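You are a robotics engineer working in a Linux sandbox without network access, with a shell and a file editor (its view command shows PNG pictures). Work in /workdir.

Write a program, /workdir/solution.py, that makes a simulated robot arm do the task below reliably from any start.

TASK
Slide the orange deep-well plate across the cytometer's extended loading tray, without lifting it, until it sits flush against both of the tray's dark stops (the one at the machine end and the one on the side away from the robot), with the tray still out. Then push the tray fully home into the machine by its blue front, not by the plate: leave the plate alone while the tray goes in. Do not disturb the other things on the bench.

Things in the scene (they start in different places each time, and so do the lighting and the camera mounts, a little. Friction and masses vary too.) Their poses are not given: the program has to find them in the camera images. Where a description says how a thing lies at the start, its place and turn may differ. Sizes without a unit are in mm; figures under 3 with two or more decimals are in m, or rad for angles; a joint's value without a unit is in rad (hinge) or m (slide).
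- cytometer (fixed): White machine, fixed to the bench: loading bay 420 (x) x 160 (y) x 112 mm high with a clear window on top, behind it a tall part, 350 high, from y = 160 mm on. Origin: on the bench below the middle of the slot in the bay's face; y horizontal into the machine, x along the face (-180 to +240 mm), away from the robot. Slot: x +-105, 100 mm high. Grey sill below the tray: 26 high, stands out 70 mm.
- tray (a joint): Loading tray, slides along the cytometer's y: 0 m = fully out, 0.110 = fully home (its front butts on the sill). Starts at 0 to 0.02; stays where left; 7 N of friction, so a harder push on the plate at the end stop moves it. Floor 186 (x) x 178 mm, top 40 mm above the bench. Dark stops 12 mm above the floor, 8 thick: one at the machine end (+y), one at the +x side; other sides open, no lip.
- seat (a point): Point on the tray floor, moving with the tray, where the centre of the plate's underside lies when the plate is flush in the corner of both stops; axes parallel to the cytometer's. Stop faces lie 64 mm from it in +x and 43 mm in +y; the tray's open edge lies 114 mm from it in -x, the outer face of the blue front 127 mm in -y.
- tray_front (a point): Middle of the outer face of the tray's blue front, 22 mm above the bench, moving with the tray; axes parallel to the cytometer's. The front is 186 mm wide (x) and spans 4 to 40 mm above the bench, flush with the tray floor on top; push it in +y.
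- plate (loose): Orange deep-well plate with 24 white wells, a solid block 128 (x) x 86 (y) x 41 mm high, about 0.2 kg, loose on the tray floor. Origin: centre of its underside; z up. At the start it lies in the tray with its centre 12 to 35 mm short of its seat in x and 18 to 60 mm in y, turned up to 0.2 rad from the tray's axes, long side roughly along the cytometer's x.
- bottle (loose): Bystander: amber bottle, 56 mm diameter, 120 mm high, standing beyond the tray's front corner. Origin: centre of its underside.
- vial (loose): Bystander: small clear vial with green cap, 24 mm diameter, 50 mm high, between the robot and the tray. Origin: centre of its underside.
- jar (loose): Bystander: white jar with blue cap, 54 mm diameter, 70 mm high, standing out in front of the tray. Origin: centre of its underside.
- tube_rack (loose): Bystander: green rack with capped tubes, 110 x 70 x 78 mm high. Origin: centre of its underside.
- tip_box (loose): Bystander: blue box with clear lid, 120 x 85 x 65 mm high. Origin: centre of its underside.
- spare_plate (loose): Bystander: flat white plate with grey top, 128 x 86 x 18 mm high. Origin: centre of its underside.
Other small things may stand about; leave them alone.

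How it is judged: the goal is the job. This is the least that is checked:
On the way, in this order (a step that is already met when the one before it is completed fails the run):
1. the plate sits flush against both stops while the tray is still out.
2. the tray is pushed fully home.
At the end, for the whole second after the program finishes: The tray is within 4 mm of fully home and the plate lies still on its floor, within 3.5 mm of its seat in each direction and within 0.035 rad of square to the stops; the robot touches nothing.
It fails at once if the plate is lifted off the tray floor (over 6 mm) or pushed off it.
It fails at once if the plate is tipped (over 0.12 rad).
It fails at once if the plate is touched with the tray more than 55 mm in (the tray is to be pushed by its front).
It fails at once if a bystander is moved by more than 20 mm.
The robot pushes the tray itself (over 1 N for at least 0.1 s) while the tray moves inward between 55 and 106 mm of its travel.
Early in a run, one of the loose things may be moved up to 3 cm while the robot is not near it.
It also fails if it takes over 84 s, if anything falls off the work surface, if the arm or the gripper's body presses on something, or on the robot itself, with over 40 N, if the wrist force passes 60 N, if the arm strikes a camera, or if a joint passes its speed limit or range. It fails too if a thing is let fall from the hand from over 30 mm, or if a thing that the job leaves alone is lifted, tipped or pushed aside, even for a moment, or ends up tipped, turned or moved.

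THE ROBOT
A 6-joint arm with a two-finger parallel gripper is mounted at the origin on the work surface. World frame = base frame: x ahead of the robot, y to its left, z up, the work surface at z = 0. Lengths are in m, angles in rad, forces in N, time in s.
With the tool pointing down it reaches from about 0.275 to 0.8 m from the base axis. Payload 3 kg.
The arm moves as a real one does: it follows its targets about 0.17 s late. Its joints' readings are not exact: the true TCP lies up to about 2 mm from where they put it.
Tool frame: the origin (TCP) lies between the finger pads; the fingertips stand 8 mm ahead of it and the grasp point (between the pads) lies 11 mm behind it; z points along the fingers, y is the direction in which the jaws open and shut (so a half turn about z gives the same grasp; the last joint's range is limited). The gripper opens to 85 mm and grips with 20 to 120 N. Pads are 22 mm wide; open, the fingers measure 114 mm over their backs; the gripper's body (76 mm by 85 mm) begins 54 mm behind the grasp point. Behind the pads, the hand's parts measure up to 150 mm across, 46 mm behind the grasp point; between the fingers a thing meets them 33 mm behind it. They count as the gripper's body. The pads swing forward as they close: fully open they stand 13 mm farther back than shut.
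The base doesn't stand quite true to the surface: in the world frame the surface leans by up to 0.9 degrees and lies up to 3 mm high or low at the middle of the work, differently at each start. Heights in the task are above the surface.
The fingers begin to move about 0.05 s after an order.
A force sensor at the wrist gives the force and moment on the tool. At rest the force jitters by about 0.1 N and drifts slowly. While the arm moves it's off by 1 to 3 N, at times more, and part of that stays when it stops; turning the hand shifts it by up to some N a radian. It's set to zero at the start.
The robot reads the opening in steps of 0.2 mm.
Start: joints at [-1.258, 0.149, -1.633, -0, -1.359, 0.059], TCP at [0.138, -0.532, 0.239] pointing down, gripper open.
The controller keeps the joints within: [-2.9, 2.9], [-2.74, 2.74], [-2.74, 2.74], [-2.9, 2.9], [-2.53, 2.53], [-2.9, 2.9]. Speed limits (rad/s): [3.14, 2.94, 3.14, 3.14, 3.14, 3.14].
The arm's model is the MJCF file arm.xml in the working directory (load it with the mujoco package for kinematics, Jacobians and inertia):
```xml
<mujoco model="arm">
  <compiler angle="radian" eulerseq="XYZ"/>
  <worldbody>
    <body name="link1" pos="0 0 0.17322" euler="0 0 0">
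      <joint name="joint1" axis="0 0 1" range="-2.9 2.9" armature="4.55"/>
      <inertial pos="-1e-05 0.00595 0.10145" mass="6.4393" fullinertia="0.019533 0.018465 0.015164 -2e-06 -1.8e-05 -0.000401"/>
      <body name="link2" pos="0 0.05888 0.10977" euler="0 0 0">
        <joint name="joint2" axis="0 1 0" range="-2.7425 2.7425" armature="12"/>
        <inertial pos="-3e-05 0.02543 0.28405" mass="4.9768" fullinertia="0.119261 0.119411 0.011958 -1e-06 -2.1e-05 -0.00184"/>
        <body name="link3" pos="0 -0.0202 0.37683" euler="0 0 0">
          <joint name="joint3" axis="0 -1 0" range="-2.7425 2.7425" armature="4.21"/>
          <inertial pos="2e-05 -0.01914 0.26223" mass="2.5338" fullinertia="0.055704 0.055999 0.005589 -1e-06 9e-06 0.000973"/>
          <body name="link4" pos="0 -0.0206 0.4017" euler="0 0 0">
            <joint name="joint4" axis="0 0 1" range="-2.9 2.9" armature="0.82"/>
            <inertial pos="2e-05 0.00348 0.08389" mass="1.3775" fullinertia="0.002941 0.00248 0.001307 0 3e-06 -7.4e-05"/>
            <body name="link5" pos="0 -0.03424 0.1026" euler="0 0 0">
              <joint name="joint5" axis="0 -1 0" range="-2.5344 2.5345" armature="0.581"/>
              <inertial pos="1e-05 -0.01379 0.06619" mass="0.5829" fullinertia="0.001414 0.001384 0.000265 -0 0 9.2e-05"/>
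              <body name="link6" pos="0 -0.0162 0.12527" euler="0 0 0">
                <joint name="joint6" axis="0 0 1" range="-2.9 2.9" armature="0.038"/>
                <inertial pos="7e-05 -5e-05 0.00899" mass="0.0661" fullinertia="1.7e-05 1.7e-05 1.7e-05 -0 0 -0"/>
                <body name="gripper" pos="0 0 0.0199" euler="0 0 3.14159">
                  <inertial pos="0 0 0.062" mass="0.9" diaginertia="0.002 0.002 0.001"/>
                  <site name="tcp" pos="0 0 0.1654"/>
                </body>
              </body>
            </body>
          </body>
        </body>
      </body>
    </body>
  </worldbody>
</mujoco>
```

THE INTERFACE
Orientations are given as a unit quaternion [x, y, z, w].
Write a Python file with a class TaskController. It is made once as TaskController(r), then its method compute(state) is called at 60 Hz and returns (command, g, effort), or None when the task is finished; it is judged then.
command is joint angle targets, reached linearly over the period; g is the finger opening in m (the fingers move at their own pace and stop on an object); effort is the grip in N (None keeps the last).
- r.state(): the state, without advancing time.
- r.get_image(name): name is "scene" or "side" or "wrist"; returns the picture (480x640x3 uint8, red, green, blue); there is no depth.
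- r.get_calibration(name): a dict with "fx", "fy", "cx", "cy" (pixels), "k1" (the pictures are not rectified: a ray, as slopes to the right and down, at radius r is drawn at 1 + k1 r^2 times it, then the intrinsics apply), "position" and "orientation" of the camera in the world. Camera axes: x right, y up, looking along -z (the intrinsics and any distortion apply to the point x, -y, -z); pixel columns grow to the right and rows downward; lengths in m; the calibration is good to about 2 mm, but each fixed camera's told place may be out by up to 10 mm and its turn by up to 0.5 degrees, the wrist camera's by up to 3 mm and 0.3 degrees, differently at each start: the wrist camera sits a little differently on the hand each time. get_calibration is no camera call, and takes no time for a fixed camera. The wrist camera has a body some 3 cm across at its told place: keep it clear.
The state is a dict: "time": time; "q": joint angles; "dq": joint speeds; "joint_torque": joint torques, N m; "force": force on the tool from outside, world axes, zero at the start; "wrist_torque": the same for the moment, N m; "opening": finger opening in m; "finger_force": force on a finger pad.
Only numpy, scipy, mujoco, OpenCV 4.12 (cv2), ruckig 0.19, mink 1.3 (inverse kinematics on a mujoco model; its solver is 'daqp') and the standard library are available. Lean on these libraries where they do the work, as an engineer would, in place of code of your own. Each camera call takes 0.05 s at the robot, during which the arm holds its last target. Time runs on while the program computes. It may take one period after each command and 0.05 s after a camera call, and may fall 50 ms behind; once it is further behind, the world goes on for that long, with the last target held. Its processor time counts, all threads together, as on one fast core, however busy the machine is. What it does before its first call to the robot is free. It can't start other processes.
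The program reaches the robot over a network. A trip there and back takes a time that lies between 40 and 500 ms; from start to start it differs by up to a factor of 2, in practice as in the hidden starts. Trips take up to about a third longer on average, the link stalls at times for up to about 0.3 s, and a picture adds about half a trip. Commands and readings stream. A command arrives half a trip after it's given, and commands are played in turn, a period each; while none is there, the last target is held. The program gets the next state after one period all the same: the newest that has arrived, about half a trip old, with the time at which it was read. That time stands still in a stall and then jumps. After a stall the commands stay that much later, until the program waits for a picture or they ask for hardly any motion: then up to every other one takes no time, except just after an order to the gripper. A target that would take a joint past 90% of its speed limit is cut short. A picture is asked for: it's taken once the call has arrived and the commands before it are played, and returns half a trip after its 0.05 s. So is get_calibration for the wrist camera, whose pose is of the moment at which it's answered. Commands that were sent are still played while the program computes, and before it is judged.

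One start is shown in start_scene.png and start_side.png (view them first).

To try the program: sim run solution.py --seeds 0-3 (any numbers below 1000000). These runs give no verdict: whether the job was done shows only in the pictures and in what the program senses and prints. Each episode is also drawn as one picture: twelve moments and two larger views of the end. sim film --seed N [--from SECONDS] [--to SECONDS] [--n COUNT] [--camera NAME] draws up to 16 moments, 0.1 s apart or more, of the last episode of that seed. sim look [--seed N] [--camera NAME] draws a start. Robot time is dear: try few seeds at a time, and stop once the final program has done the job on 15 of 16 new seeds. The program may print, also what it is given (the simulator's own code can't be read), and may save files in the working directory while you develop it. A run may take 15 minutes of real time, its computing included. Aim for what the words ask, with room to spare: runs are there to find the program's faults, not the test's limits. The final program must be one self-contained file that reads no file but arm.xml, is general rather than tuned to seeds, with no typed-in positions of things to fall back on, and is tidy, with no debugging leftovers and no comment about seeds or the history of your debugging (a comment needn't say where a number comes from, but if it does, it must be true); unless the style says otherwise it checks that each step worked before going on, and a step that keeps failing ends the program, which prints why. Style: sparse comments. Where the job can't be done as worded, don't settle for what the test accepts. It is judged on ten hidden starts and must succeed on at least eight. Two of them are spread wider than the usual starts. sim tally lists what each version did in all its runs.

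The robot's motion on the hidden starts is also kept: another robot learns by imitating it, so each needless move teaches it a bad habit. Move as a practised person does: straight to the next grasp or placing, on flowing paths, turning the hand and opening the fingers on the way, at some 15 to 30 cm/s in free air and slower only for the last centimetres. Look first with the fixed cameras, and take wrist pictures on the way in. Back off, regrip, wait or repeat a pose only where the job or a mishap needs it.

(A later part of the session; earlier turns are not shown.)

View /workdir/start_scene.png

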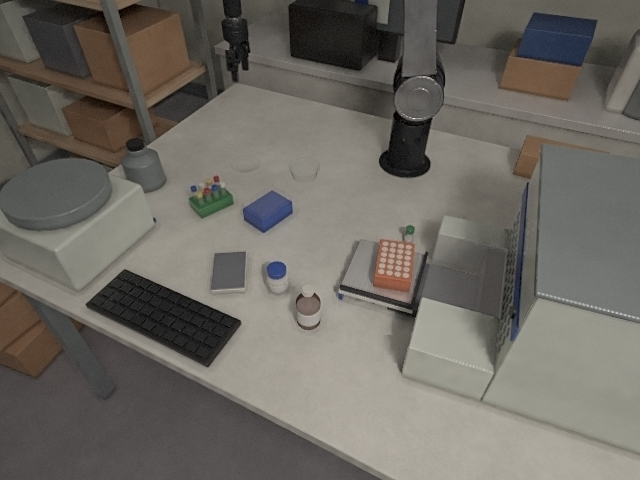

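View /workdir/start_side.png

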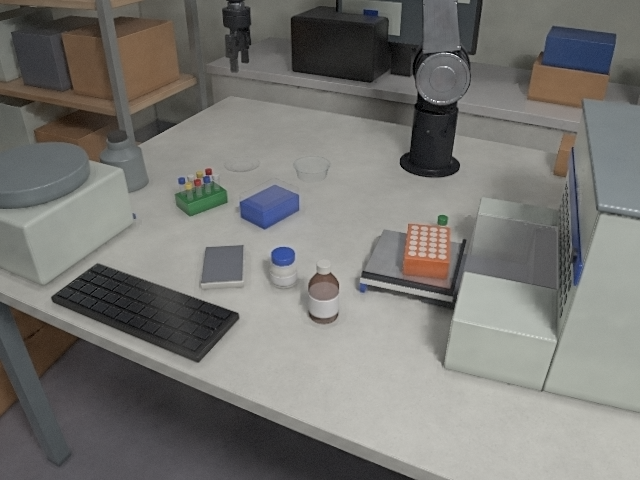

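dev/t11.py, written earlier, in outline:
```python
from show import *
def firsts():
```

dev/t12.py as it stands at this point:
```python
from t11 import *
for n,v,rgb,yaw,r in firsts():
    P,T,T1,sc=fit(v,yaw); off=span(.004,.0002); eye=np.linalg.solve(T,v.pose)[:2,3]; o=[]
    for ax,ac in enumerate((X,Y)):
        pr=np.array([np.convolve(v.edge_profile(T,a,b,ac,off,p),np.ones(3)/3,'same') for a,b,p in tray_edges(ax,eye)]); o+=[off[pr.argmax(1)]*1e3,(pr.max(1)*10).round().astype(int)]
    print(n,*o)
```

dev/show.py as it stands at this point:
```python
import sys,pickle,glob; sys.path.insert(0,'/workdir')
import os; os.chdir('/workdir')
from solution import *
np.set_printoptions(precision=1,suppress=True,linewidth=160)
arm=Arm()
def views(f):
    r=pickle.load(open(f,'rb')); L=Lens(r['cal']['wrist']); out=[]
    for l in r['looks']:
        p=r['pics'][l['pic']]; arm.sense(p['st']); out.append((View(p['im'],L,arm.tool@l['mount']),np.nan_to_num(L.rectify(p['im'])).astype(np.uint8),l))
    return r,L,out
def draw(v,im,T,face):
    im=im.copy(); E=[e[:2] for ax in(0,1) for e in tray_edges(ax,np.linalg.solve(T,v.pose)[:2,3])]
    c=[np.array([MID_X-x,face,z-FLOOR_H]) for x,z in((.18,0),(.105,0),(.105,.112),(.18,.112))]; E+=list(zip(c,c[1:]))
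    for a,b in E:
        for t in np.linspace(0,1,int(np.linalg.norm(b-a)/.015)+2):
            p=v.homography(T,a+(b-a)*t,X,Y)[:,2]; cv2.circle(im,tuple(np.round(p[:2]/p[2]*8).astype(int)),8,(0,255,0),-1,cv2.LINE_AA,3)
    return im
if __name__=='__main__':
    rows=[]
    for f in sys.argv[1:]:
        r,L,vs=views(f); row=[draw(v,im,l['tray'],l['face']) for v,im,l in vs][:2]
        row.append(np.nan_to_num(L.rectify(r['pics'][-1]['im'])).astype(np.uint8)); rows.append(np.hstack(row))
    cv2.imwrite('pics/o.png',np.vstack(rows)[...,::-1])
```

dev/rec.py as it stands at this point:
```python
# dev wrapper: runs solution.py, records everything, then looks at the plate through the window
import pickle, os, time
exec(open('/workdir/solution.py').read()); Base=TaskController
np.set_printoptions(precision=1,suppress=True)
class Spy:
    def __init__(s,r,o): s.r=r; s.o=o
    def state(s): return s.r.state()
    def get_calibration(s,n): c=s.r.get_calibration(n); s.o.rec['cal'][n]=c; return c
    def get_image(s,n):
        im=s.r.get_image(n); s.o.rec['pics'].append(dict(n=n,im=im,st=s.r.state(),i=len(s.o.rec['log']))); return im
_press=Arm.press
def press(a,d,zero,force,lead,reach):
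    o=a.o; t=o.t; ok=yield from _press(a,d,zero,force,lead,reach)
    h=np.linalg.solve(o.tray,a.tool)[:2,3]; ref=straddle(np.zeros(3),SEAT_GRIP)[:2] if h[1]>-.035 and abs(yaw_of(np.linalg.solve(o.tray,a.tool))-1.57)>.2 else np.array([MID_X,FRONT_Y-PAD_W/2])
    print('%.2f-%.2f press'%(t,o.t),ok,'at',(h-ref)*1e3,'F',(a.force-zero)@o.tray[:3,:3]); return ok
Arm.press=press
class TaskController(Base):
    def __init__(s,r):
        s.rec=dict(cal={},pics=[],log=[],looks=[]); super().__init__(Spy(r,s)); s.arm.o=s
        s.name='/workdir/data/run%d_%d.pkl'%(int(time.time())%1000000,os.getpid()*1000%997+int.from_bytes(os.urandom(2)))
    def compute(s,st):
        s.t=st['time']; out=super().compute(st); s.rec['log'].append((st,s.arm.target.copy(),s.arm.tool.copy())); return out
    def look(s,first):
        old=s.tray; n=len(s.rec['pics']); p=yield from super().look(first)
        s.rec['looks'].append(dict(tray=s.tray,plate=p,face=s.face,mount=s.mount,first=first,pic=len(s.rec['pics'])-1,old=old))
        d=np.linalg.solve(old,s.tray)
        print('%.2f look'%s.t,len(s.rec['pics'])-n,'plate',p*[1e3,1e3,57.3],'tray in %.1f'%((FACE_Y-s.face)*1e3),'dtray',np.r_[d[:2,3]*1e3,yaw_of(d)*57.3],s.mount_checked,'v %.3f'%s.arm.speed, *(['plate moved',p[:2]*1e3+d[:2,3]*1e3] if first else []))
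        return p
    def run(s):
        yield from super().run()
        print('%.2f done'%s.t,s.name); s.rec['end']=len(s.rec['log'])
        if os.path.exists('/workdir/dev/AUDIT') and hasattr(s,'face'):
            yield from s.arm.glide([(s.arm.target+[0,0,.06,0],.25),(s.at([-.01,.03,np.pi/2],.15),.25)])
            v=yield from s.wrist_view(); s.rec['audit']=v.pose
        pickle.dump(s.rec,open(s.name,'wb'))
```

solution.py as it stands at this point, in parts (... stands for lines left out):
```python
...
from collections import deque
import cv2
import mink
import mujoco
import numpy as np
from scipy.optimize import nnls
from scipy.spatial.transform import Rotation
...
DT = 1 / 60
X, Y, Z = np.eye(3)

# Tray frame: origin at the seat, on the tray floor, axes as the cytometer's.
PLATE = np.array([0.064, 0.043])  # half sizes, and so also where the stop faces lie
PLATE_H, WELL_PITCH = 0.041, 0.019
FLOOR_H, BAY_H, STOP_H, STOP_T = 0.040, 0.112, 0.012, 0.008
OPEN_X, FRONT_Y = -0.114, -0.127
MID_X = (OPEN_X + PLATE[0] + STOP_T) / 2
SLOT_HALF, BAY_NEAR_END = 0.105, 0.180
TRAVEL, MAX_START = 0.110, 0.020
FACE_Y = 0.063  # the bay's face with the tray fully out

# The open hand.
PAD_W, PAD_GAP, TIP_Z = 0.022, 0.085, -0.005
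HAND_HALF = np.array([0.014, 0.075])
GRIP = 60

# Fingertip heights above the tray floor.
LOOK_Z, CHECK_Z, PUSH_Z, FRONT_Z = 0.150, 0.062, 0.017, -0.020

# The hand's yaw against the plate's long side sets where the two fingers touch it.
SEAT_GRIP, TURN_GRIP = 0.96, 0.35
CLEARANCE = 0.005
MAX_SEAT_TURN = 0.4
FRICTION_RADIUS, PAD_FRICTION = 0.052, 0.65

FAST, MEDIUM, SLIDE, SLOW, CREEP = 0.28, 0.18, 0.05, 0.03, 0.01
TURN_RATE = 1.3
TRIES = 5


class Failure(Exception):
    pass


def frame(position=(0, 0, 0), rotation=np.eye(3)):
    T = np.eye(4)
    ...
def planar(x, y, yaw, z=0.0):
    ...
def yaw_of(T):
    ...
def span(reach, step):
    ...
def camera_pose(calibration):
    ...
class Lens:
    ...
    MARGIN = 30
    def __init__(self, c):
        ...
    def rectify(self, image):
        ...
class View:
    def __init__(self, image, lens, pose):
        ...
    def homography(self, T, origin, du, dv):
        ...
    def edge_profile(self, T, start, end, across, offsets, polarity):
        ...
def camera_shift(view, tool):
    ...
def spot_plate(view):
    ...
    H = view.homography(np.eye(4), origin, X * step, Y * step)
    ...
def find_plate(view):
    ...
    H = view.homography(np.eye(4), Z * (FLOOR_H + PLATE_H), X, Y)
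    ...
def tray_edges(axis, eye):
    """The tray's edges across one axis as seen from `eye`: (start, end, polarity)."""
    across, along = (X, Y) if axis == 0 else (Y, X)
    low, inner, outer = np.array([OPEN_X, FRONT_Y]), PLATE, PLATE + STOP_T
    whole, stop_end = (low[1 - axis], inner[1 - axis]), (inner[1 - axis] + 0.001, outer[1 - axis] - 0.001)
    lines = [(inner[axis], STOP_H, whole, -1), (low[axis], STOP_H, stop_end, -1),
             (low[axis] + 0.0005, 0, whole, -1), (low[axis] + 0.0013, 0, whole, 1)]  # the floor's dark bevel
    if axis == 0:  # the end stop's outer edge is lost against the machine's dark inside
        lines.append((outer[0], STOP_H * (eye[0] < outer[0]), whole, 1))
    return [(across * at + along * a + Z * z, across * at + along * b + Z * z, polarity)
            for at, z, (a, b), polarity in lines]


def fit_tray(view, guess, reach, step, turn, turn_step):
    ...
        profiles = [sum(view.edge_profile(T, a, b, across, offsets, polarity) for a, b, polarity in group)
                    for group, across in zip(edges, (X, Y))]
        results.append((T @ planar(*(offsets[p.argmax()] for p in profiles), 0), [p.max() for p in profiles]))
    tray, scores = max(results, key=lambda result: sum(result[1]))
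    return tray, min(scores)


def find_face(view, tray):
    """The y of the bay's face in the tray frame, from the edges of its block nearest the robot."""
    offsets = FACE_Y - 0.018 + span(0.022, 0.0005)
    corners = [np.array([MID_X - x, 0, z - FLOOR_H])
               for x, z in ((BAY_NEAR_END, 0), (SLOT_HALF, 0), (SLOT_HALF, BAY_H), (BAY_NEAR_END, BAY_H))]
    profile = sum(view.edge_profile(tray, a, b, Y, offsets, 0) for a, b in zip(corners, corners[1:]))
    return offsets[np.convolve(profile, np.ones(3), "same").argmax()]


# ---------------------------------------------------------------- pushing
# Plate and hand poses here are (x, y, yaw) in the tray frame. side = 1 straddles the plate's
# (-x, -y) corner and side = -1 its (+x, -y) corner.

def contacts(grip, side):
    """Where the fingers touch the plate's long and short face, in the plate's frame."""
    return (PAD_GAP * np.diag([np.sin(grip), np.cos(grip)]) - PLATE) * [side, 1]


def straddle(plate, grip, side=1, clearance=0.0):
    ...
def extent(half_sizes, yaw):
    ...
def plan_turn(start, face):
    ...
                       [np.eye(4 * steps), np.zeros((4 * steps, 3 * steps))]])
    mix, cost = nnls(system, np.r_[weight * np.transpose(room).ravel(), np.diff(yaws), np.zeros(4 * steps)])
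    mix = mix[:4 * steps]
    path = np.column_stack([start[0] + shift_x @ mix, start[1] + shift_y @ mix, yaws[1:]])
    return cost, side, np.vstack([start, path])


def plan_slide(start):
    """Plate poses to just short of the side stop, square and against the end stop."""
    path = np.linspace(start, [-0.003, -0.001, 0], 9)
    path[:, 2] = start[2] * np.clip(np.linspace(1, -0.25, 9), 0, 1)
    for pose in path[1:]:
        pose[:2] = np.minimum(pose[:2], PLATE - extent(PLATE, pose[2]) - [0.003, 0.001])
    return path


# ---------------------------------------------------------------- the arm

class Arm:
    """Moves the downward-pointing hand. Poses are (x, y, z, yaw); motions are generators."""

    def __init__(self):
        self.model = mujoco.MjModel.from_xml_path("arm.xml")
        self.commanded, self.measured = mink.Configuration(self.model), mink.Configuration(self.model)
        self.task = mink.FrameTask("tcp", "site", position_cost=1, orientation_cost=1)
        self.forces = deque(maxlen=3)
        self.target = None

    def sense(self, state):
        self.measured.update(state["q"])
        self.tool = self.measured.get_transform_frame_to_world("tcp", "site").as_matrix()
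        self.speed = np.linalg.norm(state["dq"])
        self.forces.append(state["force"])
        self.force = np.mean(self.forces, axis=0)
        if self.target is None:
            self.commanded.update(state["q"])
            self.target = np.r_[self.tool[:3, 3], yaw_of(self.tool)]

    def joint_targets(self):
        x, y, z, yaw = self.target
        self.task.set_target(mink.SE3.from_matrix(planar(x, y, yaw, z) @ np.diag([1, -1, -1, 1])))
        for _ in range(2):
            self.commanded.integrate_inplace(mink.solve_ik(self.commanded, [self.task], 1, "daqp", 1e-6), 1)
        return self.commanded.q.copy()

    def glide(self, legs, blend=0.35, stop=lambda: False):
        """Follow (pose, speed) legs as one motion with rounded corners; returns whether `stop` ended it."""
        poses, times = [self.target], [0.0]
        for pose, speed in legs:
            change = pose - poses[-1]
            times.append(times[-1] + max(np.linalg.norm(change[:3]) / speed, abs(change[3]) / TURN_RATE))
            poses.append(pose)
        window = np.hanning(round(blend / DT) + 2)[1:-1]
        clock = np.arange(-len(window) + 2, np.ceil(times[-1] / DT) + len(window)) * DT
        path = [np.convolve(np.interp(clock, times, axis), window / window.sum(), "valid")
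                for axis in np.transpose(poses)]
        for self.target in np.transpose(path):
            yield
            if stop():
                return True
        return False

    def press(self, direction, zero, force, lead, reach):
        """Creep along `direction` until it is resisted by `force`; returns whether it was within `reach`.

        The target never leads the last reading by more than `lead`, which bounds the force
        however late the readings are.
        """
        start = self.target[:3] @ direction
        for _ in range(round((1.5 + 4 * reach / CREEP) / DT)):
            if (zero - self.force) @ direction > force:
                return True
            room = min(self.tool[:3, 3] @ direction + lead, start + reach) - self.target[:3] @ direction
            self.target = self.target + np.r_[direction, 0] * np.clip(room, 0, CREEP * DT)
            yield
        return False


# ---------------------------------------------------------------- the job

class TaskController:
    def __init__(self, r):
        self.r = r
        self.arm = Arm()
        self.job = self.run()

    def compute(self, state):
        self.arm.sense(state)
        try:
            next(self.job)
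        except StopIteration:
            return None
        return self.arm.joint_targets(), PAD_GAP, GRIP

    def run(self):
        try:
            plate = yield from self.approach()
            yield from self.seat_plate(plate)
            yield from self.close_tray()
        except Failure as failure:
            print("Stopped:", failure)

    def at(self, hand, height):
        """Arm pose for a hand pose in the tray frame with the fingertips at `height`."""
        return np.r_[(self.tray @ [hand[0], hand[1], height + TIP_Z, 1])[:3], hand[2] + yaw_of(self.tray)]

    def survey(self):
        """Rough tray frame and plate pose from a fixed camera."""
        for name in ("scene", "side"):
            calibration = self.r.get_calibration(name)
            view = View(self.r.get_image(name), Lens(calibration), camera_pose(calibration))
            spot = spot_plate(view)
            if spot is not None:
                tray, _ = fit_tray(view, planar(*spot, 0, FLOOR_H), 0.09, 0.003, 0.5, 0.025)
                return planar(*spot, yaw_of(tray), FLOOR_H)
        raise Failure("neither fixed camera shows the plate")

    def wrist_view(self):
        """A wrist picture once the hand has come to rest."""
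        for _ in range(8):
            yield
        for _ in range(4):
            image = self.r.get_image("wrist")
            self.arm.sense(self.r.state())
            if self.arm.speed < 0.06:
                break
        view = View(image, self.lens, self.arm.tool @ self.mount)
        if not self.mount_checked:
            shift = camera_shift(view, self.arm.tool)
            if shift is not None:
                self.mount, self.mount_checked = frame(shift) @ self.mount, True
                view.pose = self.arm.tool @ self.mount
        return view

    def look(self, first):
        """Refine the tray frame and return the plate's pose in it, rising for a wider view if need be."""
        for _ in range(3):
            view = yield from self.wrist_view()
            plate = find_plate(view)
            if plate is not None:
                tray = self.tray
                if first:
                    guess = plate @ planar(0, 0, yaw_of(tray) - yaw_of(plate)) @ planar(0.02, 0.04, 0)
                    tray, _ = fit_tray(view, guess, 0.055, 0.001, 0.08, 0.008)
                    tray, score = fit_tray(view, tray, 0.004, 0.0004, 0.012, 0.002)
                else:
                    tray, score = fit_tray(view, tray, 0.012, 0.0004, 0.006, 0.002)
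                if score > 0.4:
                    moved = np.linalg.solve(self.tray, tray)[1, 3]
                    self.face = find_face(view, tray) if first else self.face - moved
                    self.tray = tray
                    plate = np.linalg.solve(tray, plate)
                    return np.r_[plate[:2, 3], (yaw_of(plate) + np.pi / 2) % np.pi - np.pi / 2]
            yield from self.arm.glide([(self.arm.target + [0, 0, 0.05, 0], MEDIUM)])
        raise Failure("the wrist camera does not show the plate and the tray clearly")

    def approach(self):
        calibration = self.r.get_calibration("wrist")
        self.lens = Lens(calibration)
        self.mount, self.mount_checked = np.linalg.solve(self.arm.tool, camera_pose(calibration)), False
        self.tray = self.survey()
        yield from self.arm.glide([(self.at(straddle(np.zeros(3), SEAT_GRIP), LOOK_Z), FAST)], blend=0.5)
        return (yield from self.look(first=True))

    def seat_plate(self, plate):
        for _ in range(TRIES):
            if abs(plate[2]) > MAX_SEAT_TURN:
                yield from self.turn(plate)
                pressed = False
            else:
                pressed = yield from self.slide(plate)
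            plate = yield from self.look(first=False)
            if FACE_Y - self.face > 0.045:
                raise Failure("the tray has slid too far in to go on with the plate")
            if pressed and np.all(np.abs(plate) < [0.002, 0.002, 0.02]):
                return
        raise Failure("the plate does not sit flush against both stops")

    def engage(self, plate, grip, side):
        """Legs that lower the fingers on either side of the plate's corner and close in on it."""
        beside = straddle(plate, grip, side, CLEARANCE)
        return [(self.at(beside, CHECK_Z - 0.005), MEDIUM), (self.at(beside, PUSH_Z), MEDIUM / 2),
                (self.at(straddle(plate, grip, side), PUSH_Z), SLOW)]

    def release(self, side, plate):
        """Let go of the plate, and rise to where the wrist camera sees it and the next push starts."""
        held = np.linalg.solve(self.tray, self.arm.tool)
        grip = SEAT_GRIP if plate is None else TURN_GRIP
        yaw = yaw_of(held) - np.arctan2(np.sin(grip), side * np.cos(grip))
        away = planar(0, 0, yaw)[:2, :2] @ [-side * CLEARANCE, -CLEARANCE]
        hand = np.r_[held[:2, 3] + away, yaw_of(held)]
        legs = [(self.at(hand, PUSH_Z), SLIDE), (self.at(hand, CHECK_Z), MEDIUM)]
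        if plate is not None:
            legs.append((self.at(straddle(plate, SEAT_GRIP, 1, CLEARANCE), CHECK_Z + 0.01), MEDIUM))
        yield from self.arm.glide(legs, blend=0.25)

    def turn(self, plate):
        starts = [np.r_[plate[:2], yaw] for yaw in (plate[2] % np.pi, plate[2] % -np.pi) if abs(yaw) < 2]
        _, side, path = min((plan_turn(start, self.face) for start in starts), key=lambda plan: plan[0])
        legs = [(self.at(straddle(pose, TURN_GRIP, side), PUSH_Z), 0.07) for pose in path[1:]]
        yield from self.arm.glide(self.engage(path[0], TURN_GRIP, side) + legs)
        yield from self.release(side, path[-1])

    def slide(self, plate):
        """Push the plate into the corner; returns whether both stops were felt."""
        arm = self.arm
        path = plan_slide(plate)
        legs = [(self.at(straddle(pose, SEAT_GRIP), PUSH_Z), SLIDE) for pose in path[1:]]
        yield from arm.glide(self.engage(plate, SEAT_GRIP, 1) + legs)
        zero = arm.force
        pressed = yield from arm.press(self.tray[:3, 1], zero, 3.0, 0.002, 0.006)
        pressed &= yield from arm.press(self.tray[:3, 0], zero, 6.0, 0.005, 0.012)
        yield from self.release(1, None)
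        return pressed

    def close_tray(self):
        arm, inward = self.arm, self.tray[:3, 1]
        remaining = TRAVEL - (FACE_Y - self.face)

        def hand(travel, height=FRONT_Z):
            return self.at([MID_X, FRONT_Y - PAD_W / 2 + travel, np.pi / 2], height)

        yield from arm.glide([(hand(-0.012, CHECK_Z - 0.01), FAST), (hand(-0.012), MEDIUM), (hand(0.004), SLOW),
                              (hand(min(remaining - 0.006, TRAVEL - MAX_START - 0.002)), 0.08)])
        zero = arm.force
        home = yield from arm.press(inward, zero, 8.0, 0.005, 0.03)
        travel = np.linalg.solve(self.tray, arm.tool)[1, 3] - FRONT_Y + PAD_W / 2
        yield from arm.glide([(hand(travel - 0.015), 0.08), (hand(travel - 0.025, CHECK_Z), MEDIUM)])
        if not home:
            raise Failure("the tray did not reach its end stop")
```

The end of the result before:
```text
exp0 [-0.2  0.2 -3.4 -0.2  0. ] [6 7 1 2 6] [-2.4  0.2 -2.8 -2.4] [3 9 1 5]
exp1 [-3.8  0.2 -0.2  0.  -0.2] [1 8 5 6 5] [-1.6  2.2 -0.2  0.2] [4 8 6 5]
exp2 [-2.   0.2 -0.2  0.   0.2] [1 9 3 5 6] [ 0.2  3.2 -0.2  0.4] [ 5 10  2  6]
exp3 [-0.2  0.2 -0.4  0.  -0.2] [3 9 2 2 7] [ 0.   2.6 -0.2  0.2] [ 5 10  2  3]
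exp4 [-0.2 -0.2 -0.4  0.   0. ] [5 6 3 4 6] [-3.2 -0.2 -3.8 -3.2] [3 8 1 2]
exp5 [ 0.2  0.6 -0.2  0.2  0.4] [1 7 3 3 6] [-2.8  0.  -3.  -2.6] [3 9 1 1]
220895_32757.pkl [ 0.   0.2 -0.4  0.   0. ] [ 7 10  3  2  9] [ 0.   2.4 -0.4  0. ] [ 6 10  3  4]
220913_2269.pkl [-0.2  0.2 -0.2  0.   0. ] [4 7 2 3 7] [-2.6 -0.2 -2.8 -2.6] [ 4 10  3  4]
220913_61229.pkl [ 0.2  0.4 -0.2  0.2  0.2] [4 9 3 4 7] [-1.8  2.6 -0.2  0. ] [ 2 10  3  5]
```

```bash
cd /workdir; python - <<'E'
s=open('solution.py').read()
s=s.replace('''    lines = [(inner[axis], STOP_H, whole, -1), (low[axis], STOP_H, stop_end, -1),
''','''    lines = [(inner[axis], STOP_H, whole, -1), (inner[axis], 0, whole, -1),
             (low[axis] + STOP_SETBACK[axis], STOP_H, stop_end, -1),
''')
s=s.replace("OPEN_X, FRONT_Y = -0.114, -0.127\n","OPEN_X, FRONT_Y = -0.114, -0.127\nSTOP_SETBACK = (0.0002, 0.0027)  # of the stops' free ends from the open edge and the front\n")
a=s.index('def find_face'); b=s.index('# ---------------------------------------------------------------- pushing')
s=s[:a]+'''def find_face(view, tray):
    """The y of the bay's face in the tray frame, or None unless its foot and its window's edge agree."""
    offsets = FACE_Y - 0.018 + span(0.022, 0.0005)
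    lines = [(-BAY_NEAR_END, -SLOT_HALF, 0), (-SLOT_HALF, 0, BAY_H)]
    foot, window = (view.edge_profile(tray, np.array([MID_X + a, 0, z - FLOOR_H]), np.array([MID_X + b, 0, z - FLOOR_H]),
                                      Y, offsets, 1) for a, b, z in lines)
    agreement = np.sqrt(np.convolve(foot, np.ones(3) / 3, "same") * np.convolve(window, np.ones(3) / 3, "same"))
    best = agreement.argmax()
    rival = agreement[np.abs(offsets - offsets[best]) > 0.004].max()
    return offsets[best],agreement[best],rival


'''+s[b:]
open('solution.py','w').write(s)
E
cat > dev/t12.py <<'E'
from t11 import *
for n,v,rgb,yaw,r in firsts():
    P,T,T1,sc=fit(v,yaw); off=span(.04,.0005); eye=np.linalg.solve(T,v.pose)[:2,3]; o=[]
    for ax,ac in enumerate((X,Y)):
        pr=np.array([v.edge_profile(T,a,b,ac,off,p) for a,b,p in tray_edges(ax,eye)]); s=pr.sum(0); o+=[(pr[:,79:82].max(1)*10).round().astype(int),'%.1f/%.1f'%(s[78:83].max(),s[abs(off)>.003].max())]
    print(n,'d1',np.linalg.solve(T,T1)[:2,3]*1e3,*o,'face %.4f %.2f %.2f'%find_face(v,T))
E
python dev/t12.py
```

```text
exp0 d1 [ 0.2 -0.6] [ 7  2 10  0  5  7] 2.8/0.8 [ 4  1 10  1  8] 2.3/0.8 face 0.0475 0.45 0.03
exp1 d1 [-0.8 -0.7] [ 0  1 10  8  8  7] 3.2/0.8 [5 6 9 9 8] 3.3/0.6 face 0.0580 0.14 0.08
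exp2 d1 [ 0.3 -0.5] [ 1  2 10  5  7  6] 2.6/1.0 [ 6  0 10  4  9] 2.7/0.7 face 0.0630 0.47 0.05
exp3 d1 [-0.4 -0.3] [ 5  3 10  3  4  7] 3.2/1.0 [ 7  3 10  4  6] 2.7/0.8 face 0.0520 0.22 0.05
exp4 d1 [ 0.4 -2.2] [ 7  0 10  4  6  7] 3.5/0.7 [ 6  7 10  2  3] 2.5/0.9 face 0.0620 0.38 0.07
exp5 d1 [ 0.  -2.7] [ 2  0 10  5  6  7] 2.8/0.8 [ 5  5 10  2  2] 2.2/0.6 face 0.0585 0.31 0.03
220895_32757.pkl d1 [0.2 0.5] [ 9  0 10  5  4 10] 3.6/1.1 [ 8  7 10  6  7] 2.8/0.9 face 0.0515 0.44 0.12
220913_2269.pkl d1 [0.2 3. ] [ 6  5 10  3  5  7] 3.4/0.9 [ 6  3 10  4  5] 2.8/0.7 face 0.0580 0.39 0.04
220913_61229.pkl d1 [-0.2 -0.5] [ 6  2 10  4  6  7] 3.4/1.0 [ 2  3 10  5  8] 2.7/1.0 face 0.0440 0.42 0.01
```

```bash
cd /workdir; python - <<'E'
s=open('solution.py').read()
def rep(a,b):
    global s
    assert a in s,a
    s=s.replace(a,b)
a=s.index('def find_face'); b=s.index('# ---------------------------------------------------------------- pushing')
s=s[:a]+'''def find_face(view, tray):
    """The y of the bay's face in the tray frame, or None unless its foot and its window's edge agree."""
    offsets = FACE_Y - 0.018 + span(0.022, 0.0005)
    agreement = 1.0
    for near, far, height in ((-BAY_NEAR_END, -SLOT_HALF, 0), (-SLOT_HALF, 0, BAY_H)):
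        middle = np.array([MID_X, 0, height - FLOOR_H])
        profile = view.edge_profile(tray, middle + X * near, middle + X * far, Y, offsets, 1)
        agreement *= np.sqrt(np.convolve(profile, np.ones(3) / 3, "same"))
    face = offsets[agreement.argmax()]
    rival = agreement[np.abs(offsets - face) > 0.004].max()
    return face if agreement.max() > max(0.12, 2 * rival) else None


'''+s[b:]
rep("LOOK_Z, CHECK_Z, PUSH_Z, FRONT_Z = 0.150, 0.062, 0.017, -0.020","LOOK_Z, HOVER_Z, PUSH_Z, FRONT_Z = 0.150, 0.065, 0.019, -0.018")
rep("CLEARANCE = 0.005\nMAX_SEAT_TURN = 0.4\n","CLEARANCE = 0.007\nMAX_SEAT_TURN = 0.4\nFLUSH = np.array([0.0015, 0.0015, 0.015])\n")
rep("FAST, MEDIUM, SLIDE, SLOW, CREEP = 0.28, 0.18, 0.05, 0.03, 0.01","FAST, MEDIUM, PUSH, SLIDE, SLOW, CREEP = 0.28, 0.18, 0.09, 0.05, 0.03, 0.012")
a=s.index('def plan_slide'); b=s.index('# ---------------------------------------------------------------- the arm')
s=s[:a]+'''def plan_slide(start):
    """Plate poses that end square and just short of both stops, nearer the end stop."""
    gap = np.array([0.003, 0.0015])
    path = np.linspace(start, [*-gap, 0], 9)
    path[:, 2] = start[2] * np.clip(np.linspace(1, -0.25, 9), 0, 1)
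    for pose in path[1:]:
        pose[:2] = np.minimum(pose[:2], PLATE - extent(PLATE, pose[2]) - gap)
    return path


'''+s[b:]
a=s.index('class Arm:')
s=s[:a]+'''class Arm:
    """Moves the downward-pointing hand. Poses are (x, y, z, yaw); motions are generators."""

    def __init__(self):
        model = mujoco.MjModel.from_xml_path("arm.xml")
        self.commanded, self.measured = mink.Configuration(model), mink.Configuration(model)
        self.task = mink.FrameTask("tcp", "site", position_cost=1, orientation_cost=1)
        self.forces = deque(maxlen=20)
        self.target = None

    def tool_at(self, q):
        self.measured.update(q)
        return self.measured.get_transform_frame_to_world("tcp", "site").as_matrix()

    def sense(self, state):
        self.tool = self.tool_at(state["q"])
        self.forces.append(state["force"])
        self.force = np.mean(list(self.forces)[-3:], axis=0)
        if self.target is None:
            self.commanded.update(state["q"])
            self.target = np.r_[self.tool[:3, 3], yaw_of(self.tool)]

    def jolt(self):
        """Recent change in the sideways force, which the sensor's slow errors hardly affect."""
        return np.linalg.norm((self.force - self.forces[0])[:2])

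    def joint_targets(self):
        x, y, z, yaw = self.target
        self.task.set_target(mink.SE3.from_matrix(planar(x, y, yaw, z) @ np.diag([1, -1, -1, 1])))
        for _ in range(2):
            self.commanded.integrate_inplace(mink.solve_ik(self.commanded, [self.task], 1, "daqp", 1e-6), 1)
        return self.commanded.q.copy()

    def glide(self, legs, blend=0.35, stop=lambda: False):
        """Follow (pose, speed) legs as one motion with rounded corners, until the end or `stop`."""
        poses, times = [self.target], [0.0]
        for pose, speed in legs:
            change = pose - poses[-1]
            times.append(times[-1] + max(np.linalg.norm(change[:3]) / speed, abs(change[3]) / TURN_RATE))
            poses.append(pose)
        window = np.hanning(round(blend / DT) + 2)[1:-1]
        clock = np.arange(2 - len(window), np.ceil(times[-1] / DT) + len(window)) * DT
        path = [np.convolve(np.interp(clock, times, axis), window / window.sum(), "valid")
                for axis in np.transpose(poses)]
        for self.target in np.transpose(path):
            yield
            if stop():
                return

    def press(self, direction, zero, force, reach):
        """Creep along `direction` until `force` resists; returns whether that was within `reach`.

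        The target leads the last reading by at most MAX_LEAD, which bounds the force however
        late the readings are.
        """
        limit = self.target[:3] @ direction + reach
        for _ in range(round((1 + 2 * reach / CREEP) / DT)):
            if (zero - self.force) @ direction > force:
                return True
            room = min(self.tool[:3, 3] @ direction + MAX_LEAD, limit) - self.target[:3] @ direction
            self.target = self.target + np.r_[direction, 0] * np.clip(room, 0, CREEP * DT)
            yield
        return False


# ---------------------------------------------------------------- the job

class TaskController:
    def __init__(self, r):
        self.r = r
        self.arm = Arm()
        self.lens = self.mount = None
        self.mount_checked = False
        self.tray = None
        self.face = FACE_Y - MAX_START  # the nearest it can be, until it has been seen
        self.job = self.run()

    def compute(self, state):
        self.arm.sense(state)
        try:
            next(self.job)
        except StopIteration:
            return None
        return self.arm.joint_targets(), PAD_GAP, GRIP

    def run(self):
        try:
            yield from self.approach()
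            yield from self.seat_plate()
            yield from self.close_tray()
        except Failure as failure:
            print("Stopped:", failure)

    def at(self, hand, height):
        """Arm pose for a hand pose in the tray frame with the fingertips at `height`."""
        return np.r_[(self.tray @ [hand[0], hand[1], height + TIP_Z, 1])[:3], hand[2] + yaw_of(self.tray)]

    def hand(self):
        """The last reading of the hand's pose, in the tray frame."""
        T = np.linalg.solve(self.tray, self.arm.tool)
        return np.r_[T[:2, 3], yaw_of(T)]

    def survey(self):
        """From a fixed camera, a frame with the tray's heading at the plate's rough place."""
        for name in ("scene", "side"):
            calibration = self.r.get_calibration(name)
            view = View(self.r.get_image(name), Lens(calibration), camera_pose(calibration))
            spot = spot_plate(view)
            if spot is not None:
                tray, _ = fit_tray(view, planar(*spot, 0, FLOOR_H), 0.09, 0.003, 0.5, 0.025)
                return planar(*spot, yaw_of(tray), FLOOR_H)
        raise Failure("neither fixed camera shows the plate")

    def wrist_view(self):
        for _ in range(round(SETTLE / DT)):
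            yield
        for _ in range(4):
            image, state = self.r.get_image("wrist"), self.r.state()
            if np.linalg.norm(state["dq"]) < 0.05:
                break
        tool = self.arm.tool_at(state["q"] - PICTURE_AGE * state["dq"])
        view = View(image, self.lens, tool @ self.mount)
        if not self.mount_checked and (shift := camera_shift(view, tool)) is not None:
            self.mount, self.mount_checked = frame(shift) @ self.mount, True
            view.pose = tool @ self.mount
        return view

    def look(self, first=False):
        """Refine the tray frame and return the plate's pose in it, rising for a wider view if need be."""
        for attempt in range(3):
            if attempt:
                yield from self.arm.glide([(self.arm.target + [0, 0, 0.05, 0], MEDIUM)])
            view = yield from self.wrist_view()
            plate = find_plate(view)
            if plate is None:
                continue
            known = np.linalg.solve(plate, self.tray)
            if first:
                tray = plate @ planar(0, 0, yaw_of(known)) @ planar(0.02, 0.04, 0)
                tray, _ = fit_tray(view, tray, 0.06, 0.001, 0.08, 0.008)
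            else:
                tray = plate @ planar(*known[:2, 3], yaw_of(known))
            tray, _ = fit_tray(view, tray, 0.03, 0.0005, 0, 1)
            tray, score = fit_tray(view, tray, 0.003, 0.0003, 0.008, 0.002)
            if score < 0.8:
                continue
            if first:
                self.face = find_face(view, tray) or self.face
            else:
                self.face -= np.linalg.solve(self.tray, tray)[1, 3]
            self.tray = tray
            plate = np.linalg.solve(tray, plate)
            return np.r_[plate[:2, 3], (yaw_of(plate) + np.pi / 2) % np.pi - np.pi / 2]
        raise Failure("the wrist camera does not show the plate and the tray clearly")

    def approach(self):
        calibration = self.r.get_calibration("wrist")
        self.lens, self.mount = Lens(calibration), np.linalg.solve(self.arm.tool, camera_pose(calibration))
        self.tray = self.survey()
        yield from self.arm.glide([(self.at(straddle(np.zeros(3), SEAT_GRIP), LOOK_Z), FAST)], blend=0.5)

    def seat_plate(self):
        plate = yield from self.look(first=True)
        for _ in range(TRIES):
            yield from self.turn(plate) if abs(plate[2]) > MAX_SEAT_TURN else self.slide(plate)
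            plate = yield from self.look()
            if np.all(np.abs(plate) < FLUSH):
                return
            if FACE_Y - self.face > 2 * MAX_START:
                raise Failure("the tray has slid too far in to go on pushing the plate")
        raise Failure("the plate does not sit flush against both stops")

    def pushing_legs(self, path, grip, side, speed):
        """Legs that lower the fingers beside the plate's corner, close in and take it along `path`."""
        beside = straddle(path[0], grip, side, CLEARANCE)
        legs = [(self.at(beside, HOVER_Z - 0.005), MEDIUM), (self.at(beside, PUSH_Z), PUSH)]
        return legs + [(self.at(straddle(pose, grip, side), PUSH_Z), speed if i else SLOW)
                       for i, pose in enumerate(path)]

    def leaving_legs(self, grip, side, height):
        """Legs that draw both fingers off the plate from where they are, and lift them."""
        hand = self.hand()
        plate_yaw = hand[2] - straddle(np.zeros(3), grip, side)[2]
        hand[:2] -= planar(0, 0, plate_yaw)[:2, :2] @ [side, 1] * CLEARANCE
        return [(self.at(hand, PUSH_Z), SLIDE), (self.at(hand, height), MEDIUM)]

    def turn(self, plate):
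        arm = self.arm
        starts = [np.r_[plate[:2], yaw] for yaw in (plate[2] % np.pi, plate[2] % -np.pi) if abs(yaw) < 2]
        _, side, path = min((plan_turn(start, self.face) for start in starts), key=lambda plan: plan[0])
        legs = self.pushing_legs(path, TURN_GRIP, side, 0.07)

        def jammed():
            return arm.tool[2, 3] < legs[-1][0][2] + 0.01 and arm.jolt() > 5.5

        yield from arm.glide(legs, stop=jammed)
        yield from arm.glide(self.leaving_legs(TURN_GRIP, side, HOVER_Z + 0.01)
                             + [(self.at(straddle(path[-1], SEAT_GRIP, 1, CLEARANCE), HOVER_Z + 0.01), MEDIUM)])

    def slide(self, plate):
        """Push the plate until the end stop is felt, then along it until the side stop is."""
        arm = self.arm
        seated = straddle(np.zeros(3), SEAT_GRIP)
        legs = self.pushing_legs(plan_slide(plate), SEAT_GRIP, 1, SLIDE)
        legs.append((self.at(seated + [-0.001, 0.005, 0], PUSH_Z), CREEP / 2))
        zero = arm.force

        def end_stop_felt():
            nonlocal zero
            if self.hand()[1] < seated[1] - 0.004:
                zero = arm.force
            return (zero - arm.force) @ self.tray[:3, 1] > 3

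        yield from arm.glide(legs, stop=end_stop_felt)
        yield from arm.press(self.tray[:3, 0], zero, 6, 0.012)
        yield from arm.glide(self.leaving_legs(SEAT_GRIP, 1, HOVER_Z), blend=0.25)

    def close_tray(self):
        arm, inward = self.arm, self.tray[:3, 1]
        touch_y = FRONT_Y - PAD_W / 2
        remaining = TRAVEL - (FACE_Y - self.face)

        def front(travel, height=FRONT_Z):
            return self.at([MID_X, touch_y + travel, np.pi / 2], height)

        creep_from = front(remaining - 0.003)[:3]
        yield from arm.glide([(front(-0.012, HOVER_Z - 0.015), FAST), (front(-0.012), MEDIUM), (front(0.003), SLOW),
                              (front(remaining - 0.005), PUSH), (front(remaining), CREEP)],
                             stop=lambda: arm.jolt() > 25 or np.linalg.norm(arm.target[:3] - creep_from) < 0.0005)
        zero, home = arm.force, False
        for force in (8, 14):
            felt = yield from arm.press(inward, zero, force, 0.03)
            travel = self.hand()[1] - touch_y
            if home := felt and travel > remaining - 0.005:
                break
        yield from arm.glide([(front(travel - 0.012), PUSH), (front(travel - 0.025, HOVER_Z - 0.015), MEDIUM)])
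        if not home:
            raise Failure("the tray did not come to rest fully home")
'''
rep("TURN_RATE = 1.3\n","TURN_RATE = 1.3\nMAX_LEAD = 0.006\nSETTLE, PICTURE_AGE = 0.22, 0.07\n")
open('solution.py','w').write(s)
r=open('dev/rec.py').read()
r=r.replace("def press(a,d,zero,force,lead,reach):","def press(a,d,zero,force,reach):").replace("_press(a,d,zero,force,lead,reach)","_press(a,d,zero,force,reach)").replace("def look(s,first):","def look(s,first=False):").replace("'v %.3f'%s.arm.speed","'v %.3f'%np.linalg.norm(s.rec['pics'][-1]['st']['dq']),'dz %.1f'%(d[2,3]*1e3),'score %.1f'%SC[0]")
r=r.replace("class TaskController(Base):","""SC=[0]; _fit=fit_tray
def fit_tray(*a):
    T,sc=_fit(*a); SC[0]=sc; return T,sc
_face=find_face
def find_face(*a):
    f=_face(*a)
    if f is None: print('NO FACE')
    return f
class TaskController(Base):""")
open('dev/rec.py','w').write(r)
E
mkdir -p data/old; mv data/run*.pkl data/old/; sim run dev/rec.py --seeds 8-11
```

```text
seed 8: ran (17.0 s)
  peaks (forces smoothed over 0.04 s; joint_speed as a share of its limit): {'wrist_N': 22.26, 'joint_speed': 0.5}
  printed:
    4.06 look 1 plate [-26.1 -47.5  -9. ] tray in 16.5 dtray [-14.4  50.6  -1.9] True v 0.036 dz -2.4 score 2.6 plate moved [-40.5   3.1]
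    7.74-8.14 press True at [-0.9  2. ] F [-6.2 -7.1  3.6]
    9.14 look 1 plate [-0.5 -0.2 -0. ] tray in 17.5 dtray [-1.2  1.  -0.1] True v 0.011 dz 0.5 score 0.8
    11.93-13.24 press True at [-2.4 92.8] F [ 0.7 -8.3  0.3]
    14.18 done /workdir/data/run221144_23301.pkl
seed 9: ran (15.58 s)
  peaks (forces smoothed over 0.04 s; joint_speed as a share of its limit): {'wrist_N': 27.68, 'joint_speed': 0.53}
  printed:
    3.63 look 1 plate [-13.8 -35.  -10.7] tray in 14.0 dtray [-11.6  28.7   0.7] True v 0.019 dz -2.1 score 2.3 plate moved [-25.4  -6.3]
    6.68-7.15 press True at [-0.8  2. ] F [-6.8 -7.   3.1]
    8.15 look 1 plate [-1.1  0.4  0. ] tray in 14.7 dtray [-1.4  0.7  0.1] True v 0.010 dz 0.1 score 1.0
    10.94-11.92 press True at [-3.1 95.7] F [ 1.1 -8.4 -1.8]
    12.83 done /workdir/data/run221144_28192.pkl
seed 10: ran (17.54 s)
  peaks (forces smoothed over 0.04 s; joint_speed as a share of its limit): {'wrist_N': 28.2, 'joint_speed': 0.52}
  printed:
    3.61 look 1 plate [-31.8 -34.8  -1.6] tray in 9.5 dtray [-2.7 23.7 -0.6] True v 0.034 dz 2.2 score 2.4 plate moved [-34.6 -11.1]
    7.03-7.79 press True at [0.1 3. ] F [-6.3 -6.6  5. ]
    9.91 look 2 plate [-0.1  0.1  0.1] tray in 12.0 dtray [-0.6  2.5 -0.1] True v 0.005 dz 0.2 score 2.0
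    12.77-13.87 press True at [-2.9 97.4] F [ 0.7 -8.4  0.5]
    14.80 done /workdir/data/run221144_4190.pkl
seed 11: ran (16.85 s)
  peaks (forces smoothed over 0.04 s; joint_speed as a share of its limit): {'wrist_N': 26.56, 'joint_speed': 0.51}
  printed:
    3.72 look 1 plate [-27.2 -51.  -21.6] tray in 2.0 dtray [12.2 48.2 -0.9] True v 0.013 dz -4.2 score 2.3 plate moved [-15.   -2.9]
    7.41-7.91 press True at [-0.6  2.5] F [-6.6 -6.6  4. ]
    8.90 look 1 plate [0.2 0.1 0.1] tray in 3.2 dtray [-0.9  1.2 -0.1] True v 0.011 dz 0.5 score 1.0
    11.90-13.01 press True at [ -1.6 107.8] F [ 1.4 -8.2  1.7]
    13.93 done /workdir/data/run221144_12945.pkl
seed 8 drawn, picture: /workdir/pics/film_23_8.png
seed 9 drawn, picture: /workdir/pics/film_23_9.png
seed 10 drawn, picture: /workdir/pics/film_23_10.png
seed 11 drawn, picture: /workdir/pics/film_23_11.png
4 run
```

```bash
cd /workdir; cat > dev/audit.py <<'E'
from show import *
def clearance(r):
    """least sideways gap between a pad and the plate while the tips pass its top, on the way down"""
    out=[]
    for l,nxt in zip(r['looks'],r['looks'][1:]):
        i0,i1=r['pics'][l['pic']]['i'],r['pics'][nxt['pic']]['i']; row=[]
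        for seg,pl,T in ((range(i0,i1),l['plate'],l['tray']),(range(i1-1,i0,-1),nxt['plate'],nxt['tray'])):
            Pi=np.linalg.inv(T@planar(*pl)); g=1
            for i in seg:
                M=Pi@r['log'][i][2]; z=M[2,3]+.005
                if z<.034: break
                if z<.045:
                    pts=np.array([[x,s*y,0,1] for x in np.linspace(-.011,.011,7) for y in(.0425,.05) for s in(-1,1)])@M.T
                    g=min(g,(np.abs(pts[:,:2])-PLATE).max(1).min())
            row.append(g*1e3)
        zs=min((np.linalg.inv(l['tray'])@r['log'][i][2])[2,3]+.005 for i in range(i0,i1))
        out.append('in %.1f out %.1f zmin %.1f'%(*row,zs*1e3))
    return out
for f in sorted(glob.glob('data/run*.pkl'))[-int(sys.argv[1]):]:
    r,L,vs=views(f); msg=''
    if 'audit' in r:
        v=View(r['pics'][-1]['im'],L,r['audit']); red=v.redness.copy(); P=None
        for k in (2,2.6,1.5,3.2):
            v.redness=cv2.GaussianBlur(red,None,.8)*k; P=find_plate(v)
            if P is not None: break
        if P is None: msg='audit: no plate'
        else:
            T0=r['looks'][-1]['tray']
            if P[:3,0]@T0[:3,0]<0: P=P@planar(0,0,np.pi)
            T,sc=fit_tray(v,P,.008,.0004,.03,.003); Q=np.linalg.solve(T,P); slid=np.linalg.solve(T0,T)[1,3]+FACE_Y-r['looks'][-1]['face']
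            msg='final plate %s sc %.1f tray %.1f'%(np.r_[Q[:2,3]*1e3,yaw_of(Q)*57.3],sc,slid*1e3)
    print(f[8:],msg,clearance(r))
    if len(sys.argv)>2:
      for v,im,l in vs[1:]:
        find_plate(v); T=l['tray']; off=span(.03,.0005); eye=np.linalg.solve(T,v.pose)[:2,3]; o=[]
        for ax,ac in enumerate((X,Y)):
            pr=np.array([v.edge_profile(T,a,b,ac,off,p) for a,b,p in tray_edges(ax,eye)]); s=pr.sum(0); o+=[(pr[:,59:62].max(1)*10).round().astype(int),'%.1f/%.1f'%(s[58:63].max(),s[abs(off)>.003].max())]
        print('    ',*o)
E
python dev/audit.py 4 v; python dev/show.py data/run*.pkl
```

View /workdir/pics/o.png

```text
221144_12945.pkl final plate [ 0. -0. -0.] sc 1.4 tray 110.1 ['in 5.6 out 1.8 zmin 16.2']
     [ 2  1 10  5  5  2] 2.2/0.4 [2 2 0 5 5] 1.1/0.4
221144_23301.pkl final plate [-0.4  0.  -0. ] sc 1.7 tray 109.4 ['in 4.8 out 1.2 zmin 16.1']
     [ 3  3 10  4  5  2] 2.5/0.7 [2 2 0 4 3] 1.0/0.6
221144_28192.pkl final plate [-1.2 -0.4  0. ] sc 1.7 tray 111.0 ['in 6.0 out 2.6 zmin 16.1']
     [ 2  3 10  5  7  2] 2.8/0.7 [2 0 0 4 6] 1.1/0.5
221144_4190.pkl final plate [ 0. -0. -0.] sc 1.8 tray 108.9 ['in 4.5 out 2.9 zmin 15.9']
     [ 3  1 10  3  6  4] 2.4/0.4 [ 2  2 10  5  6] 2.1/0.5
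```

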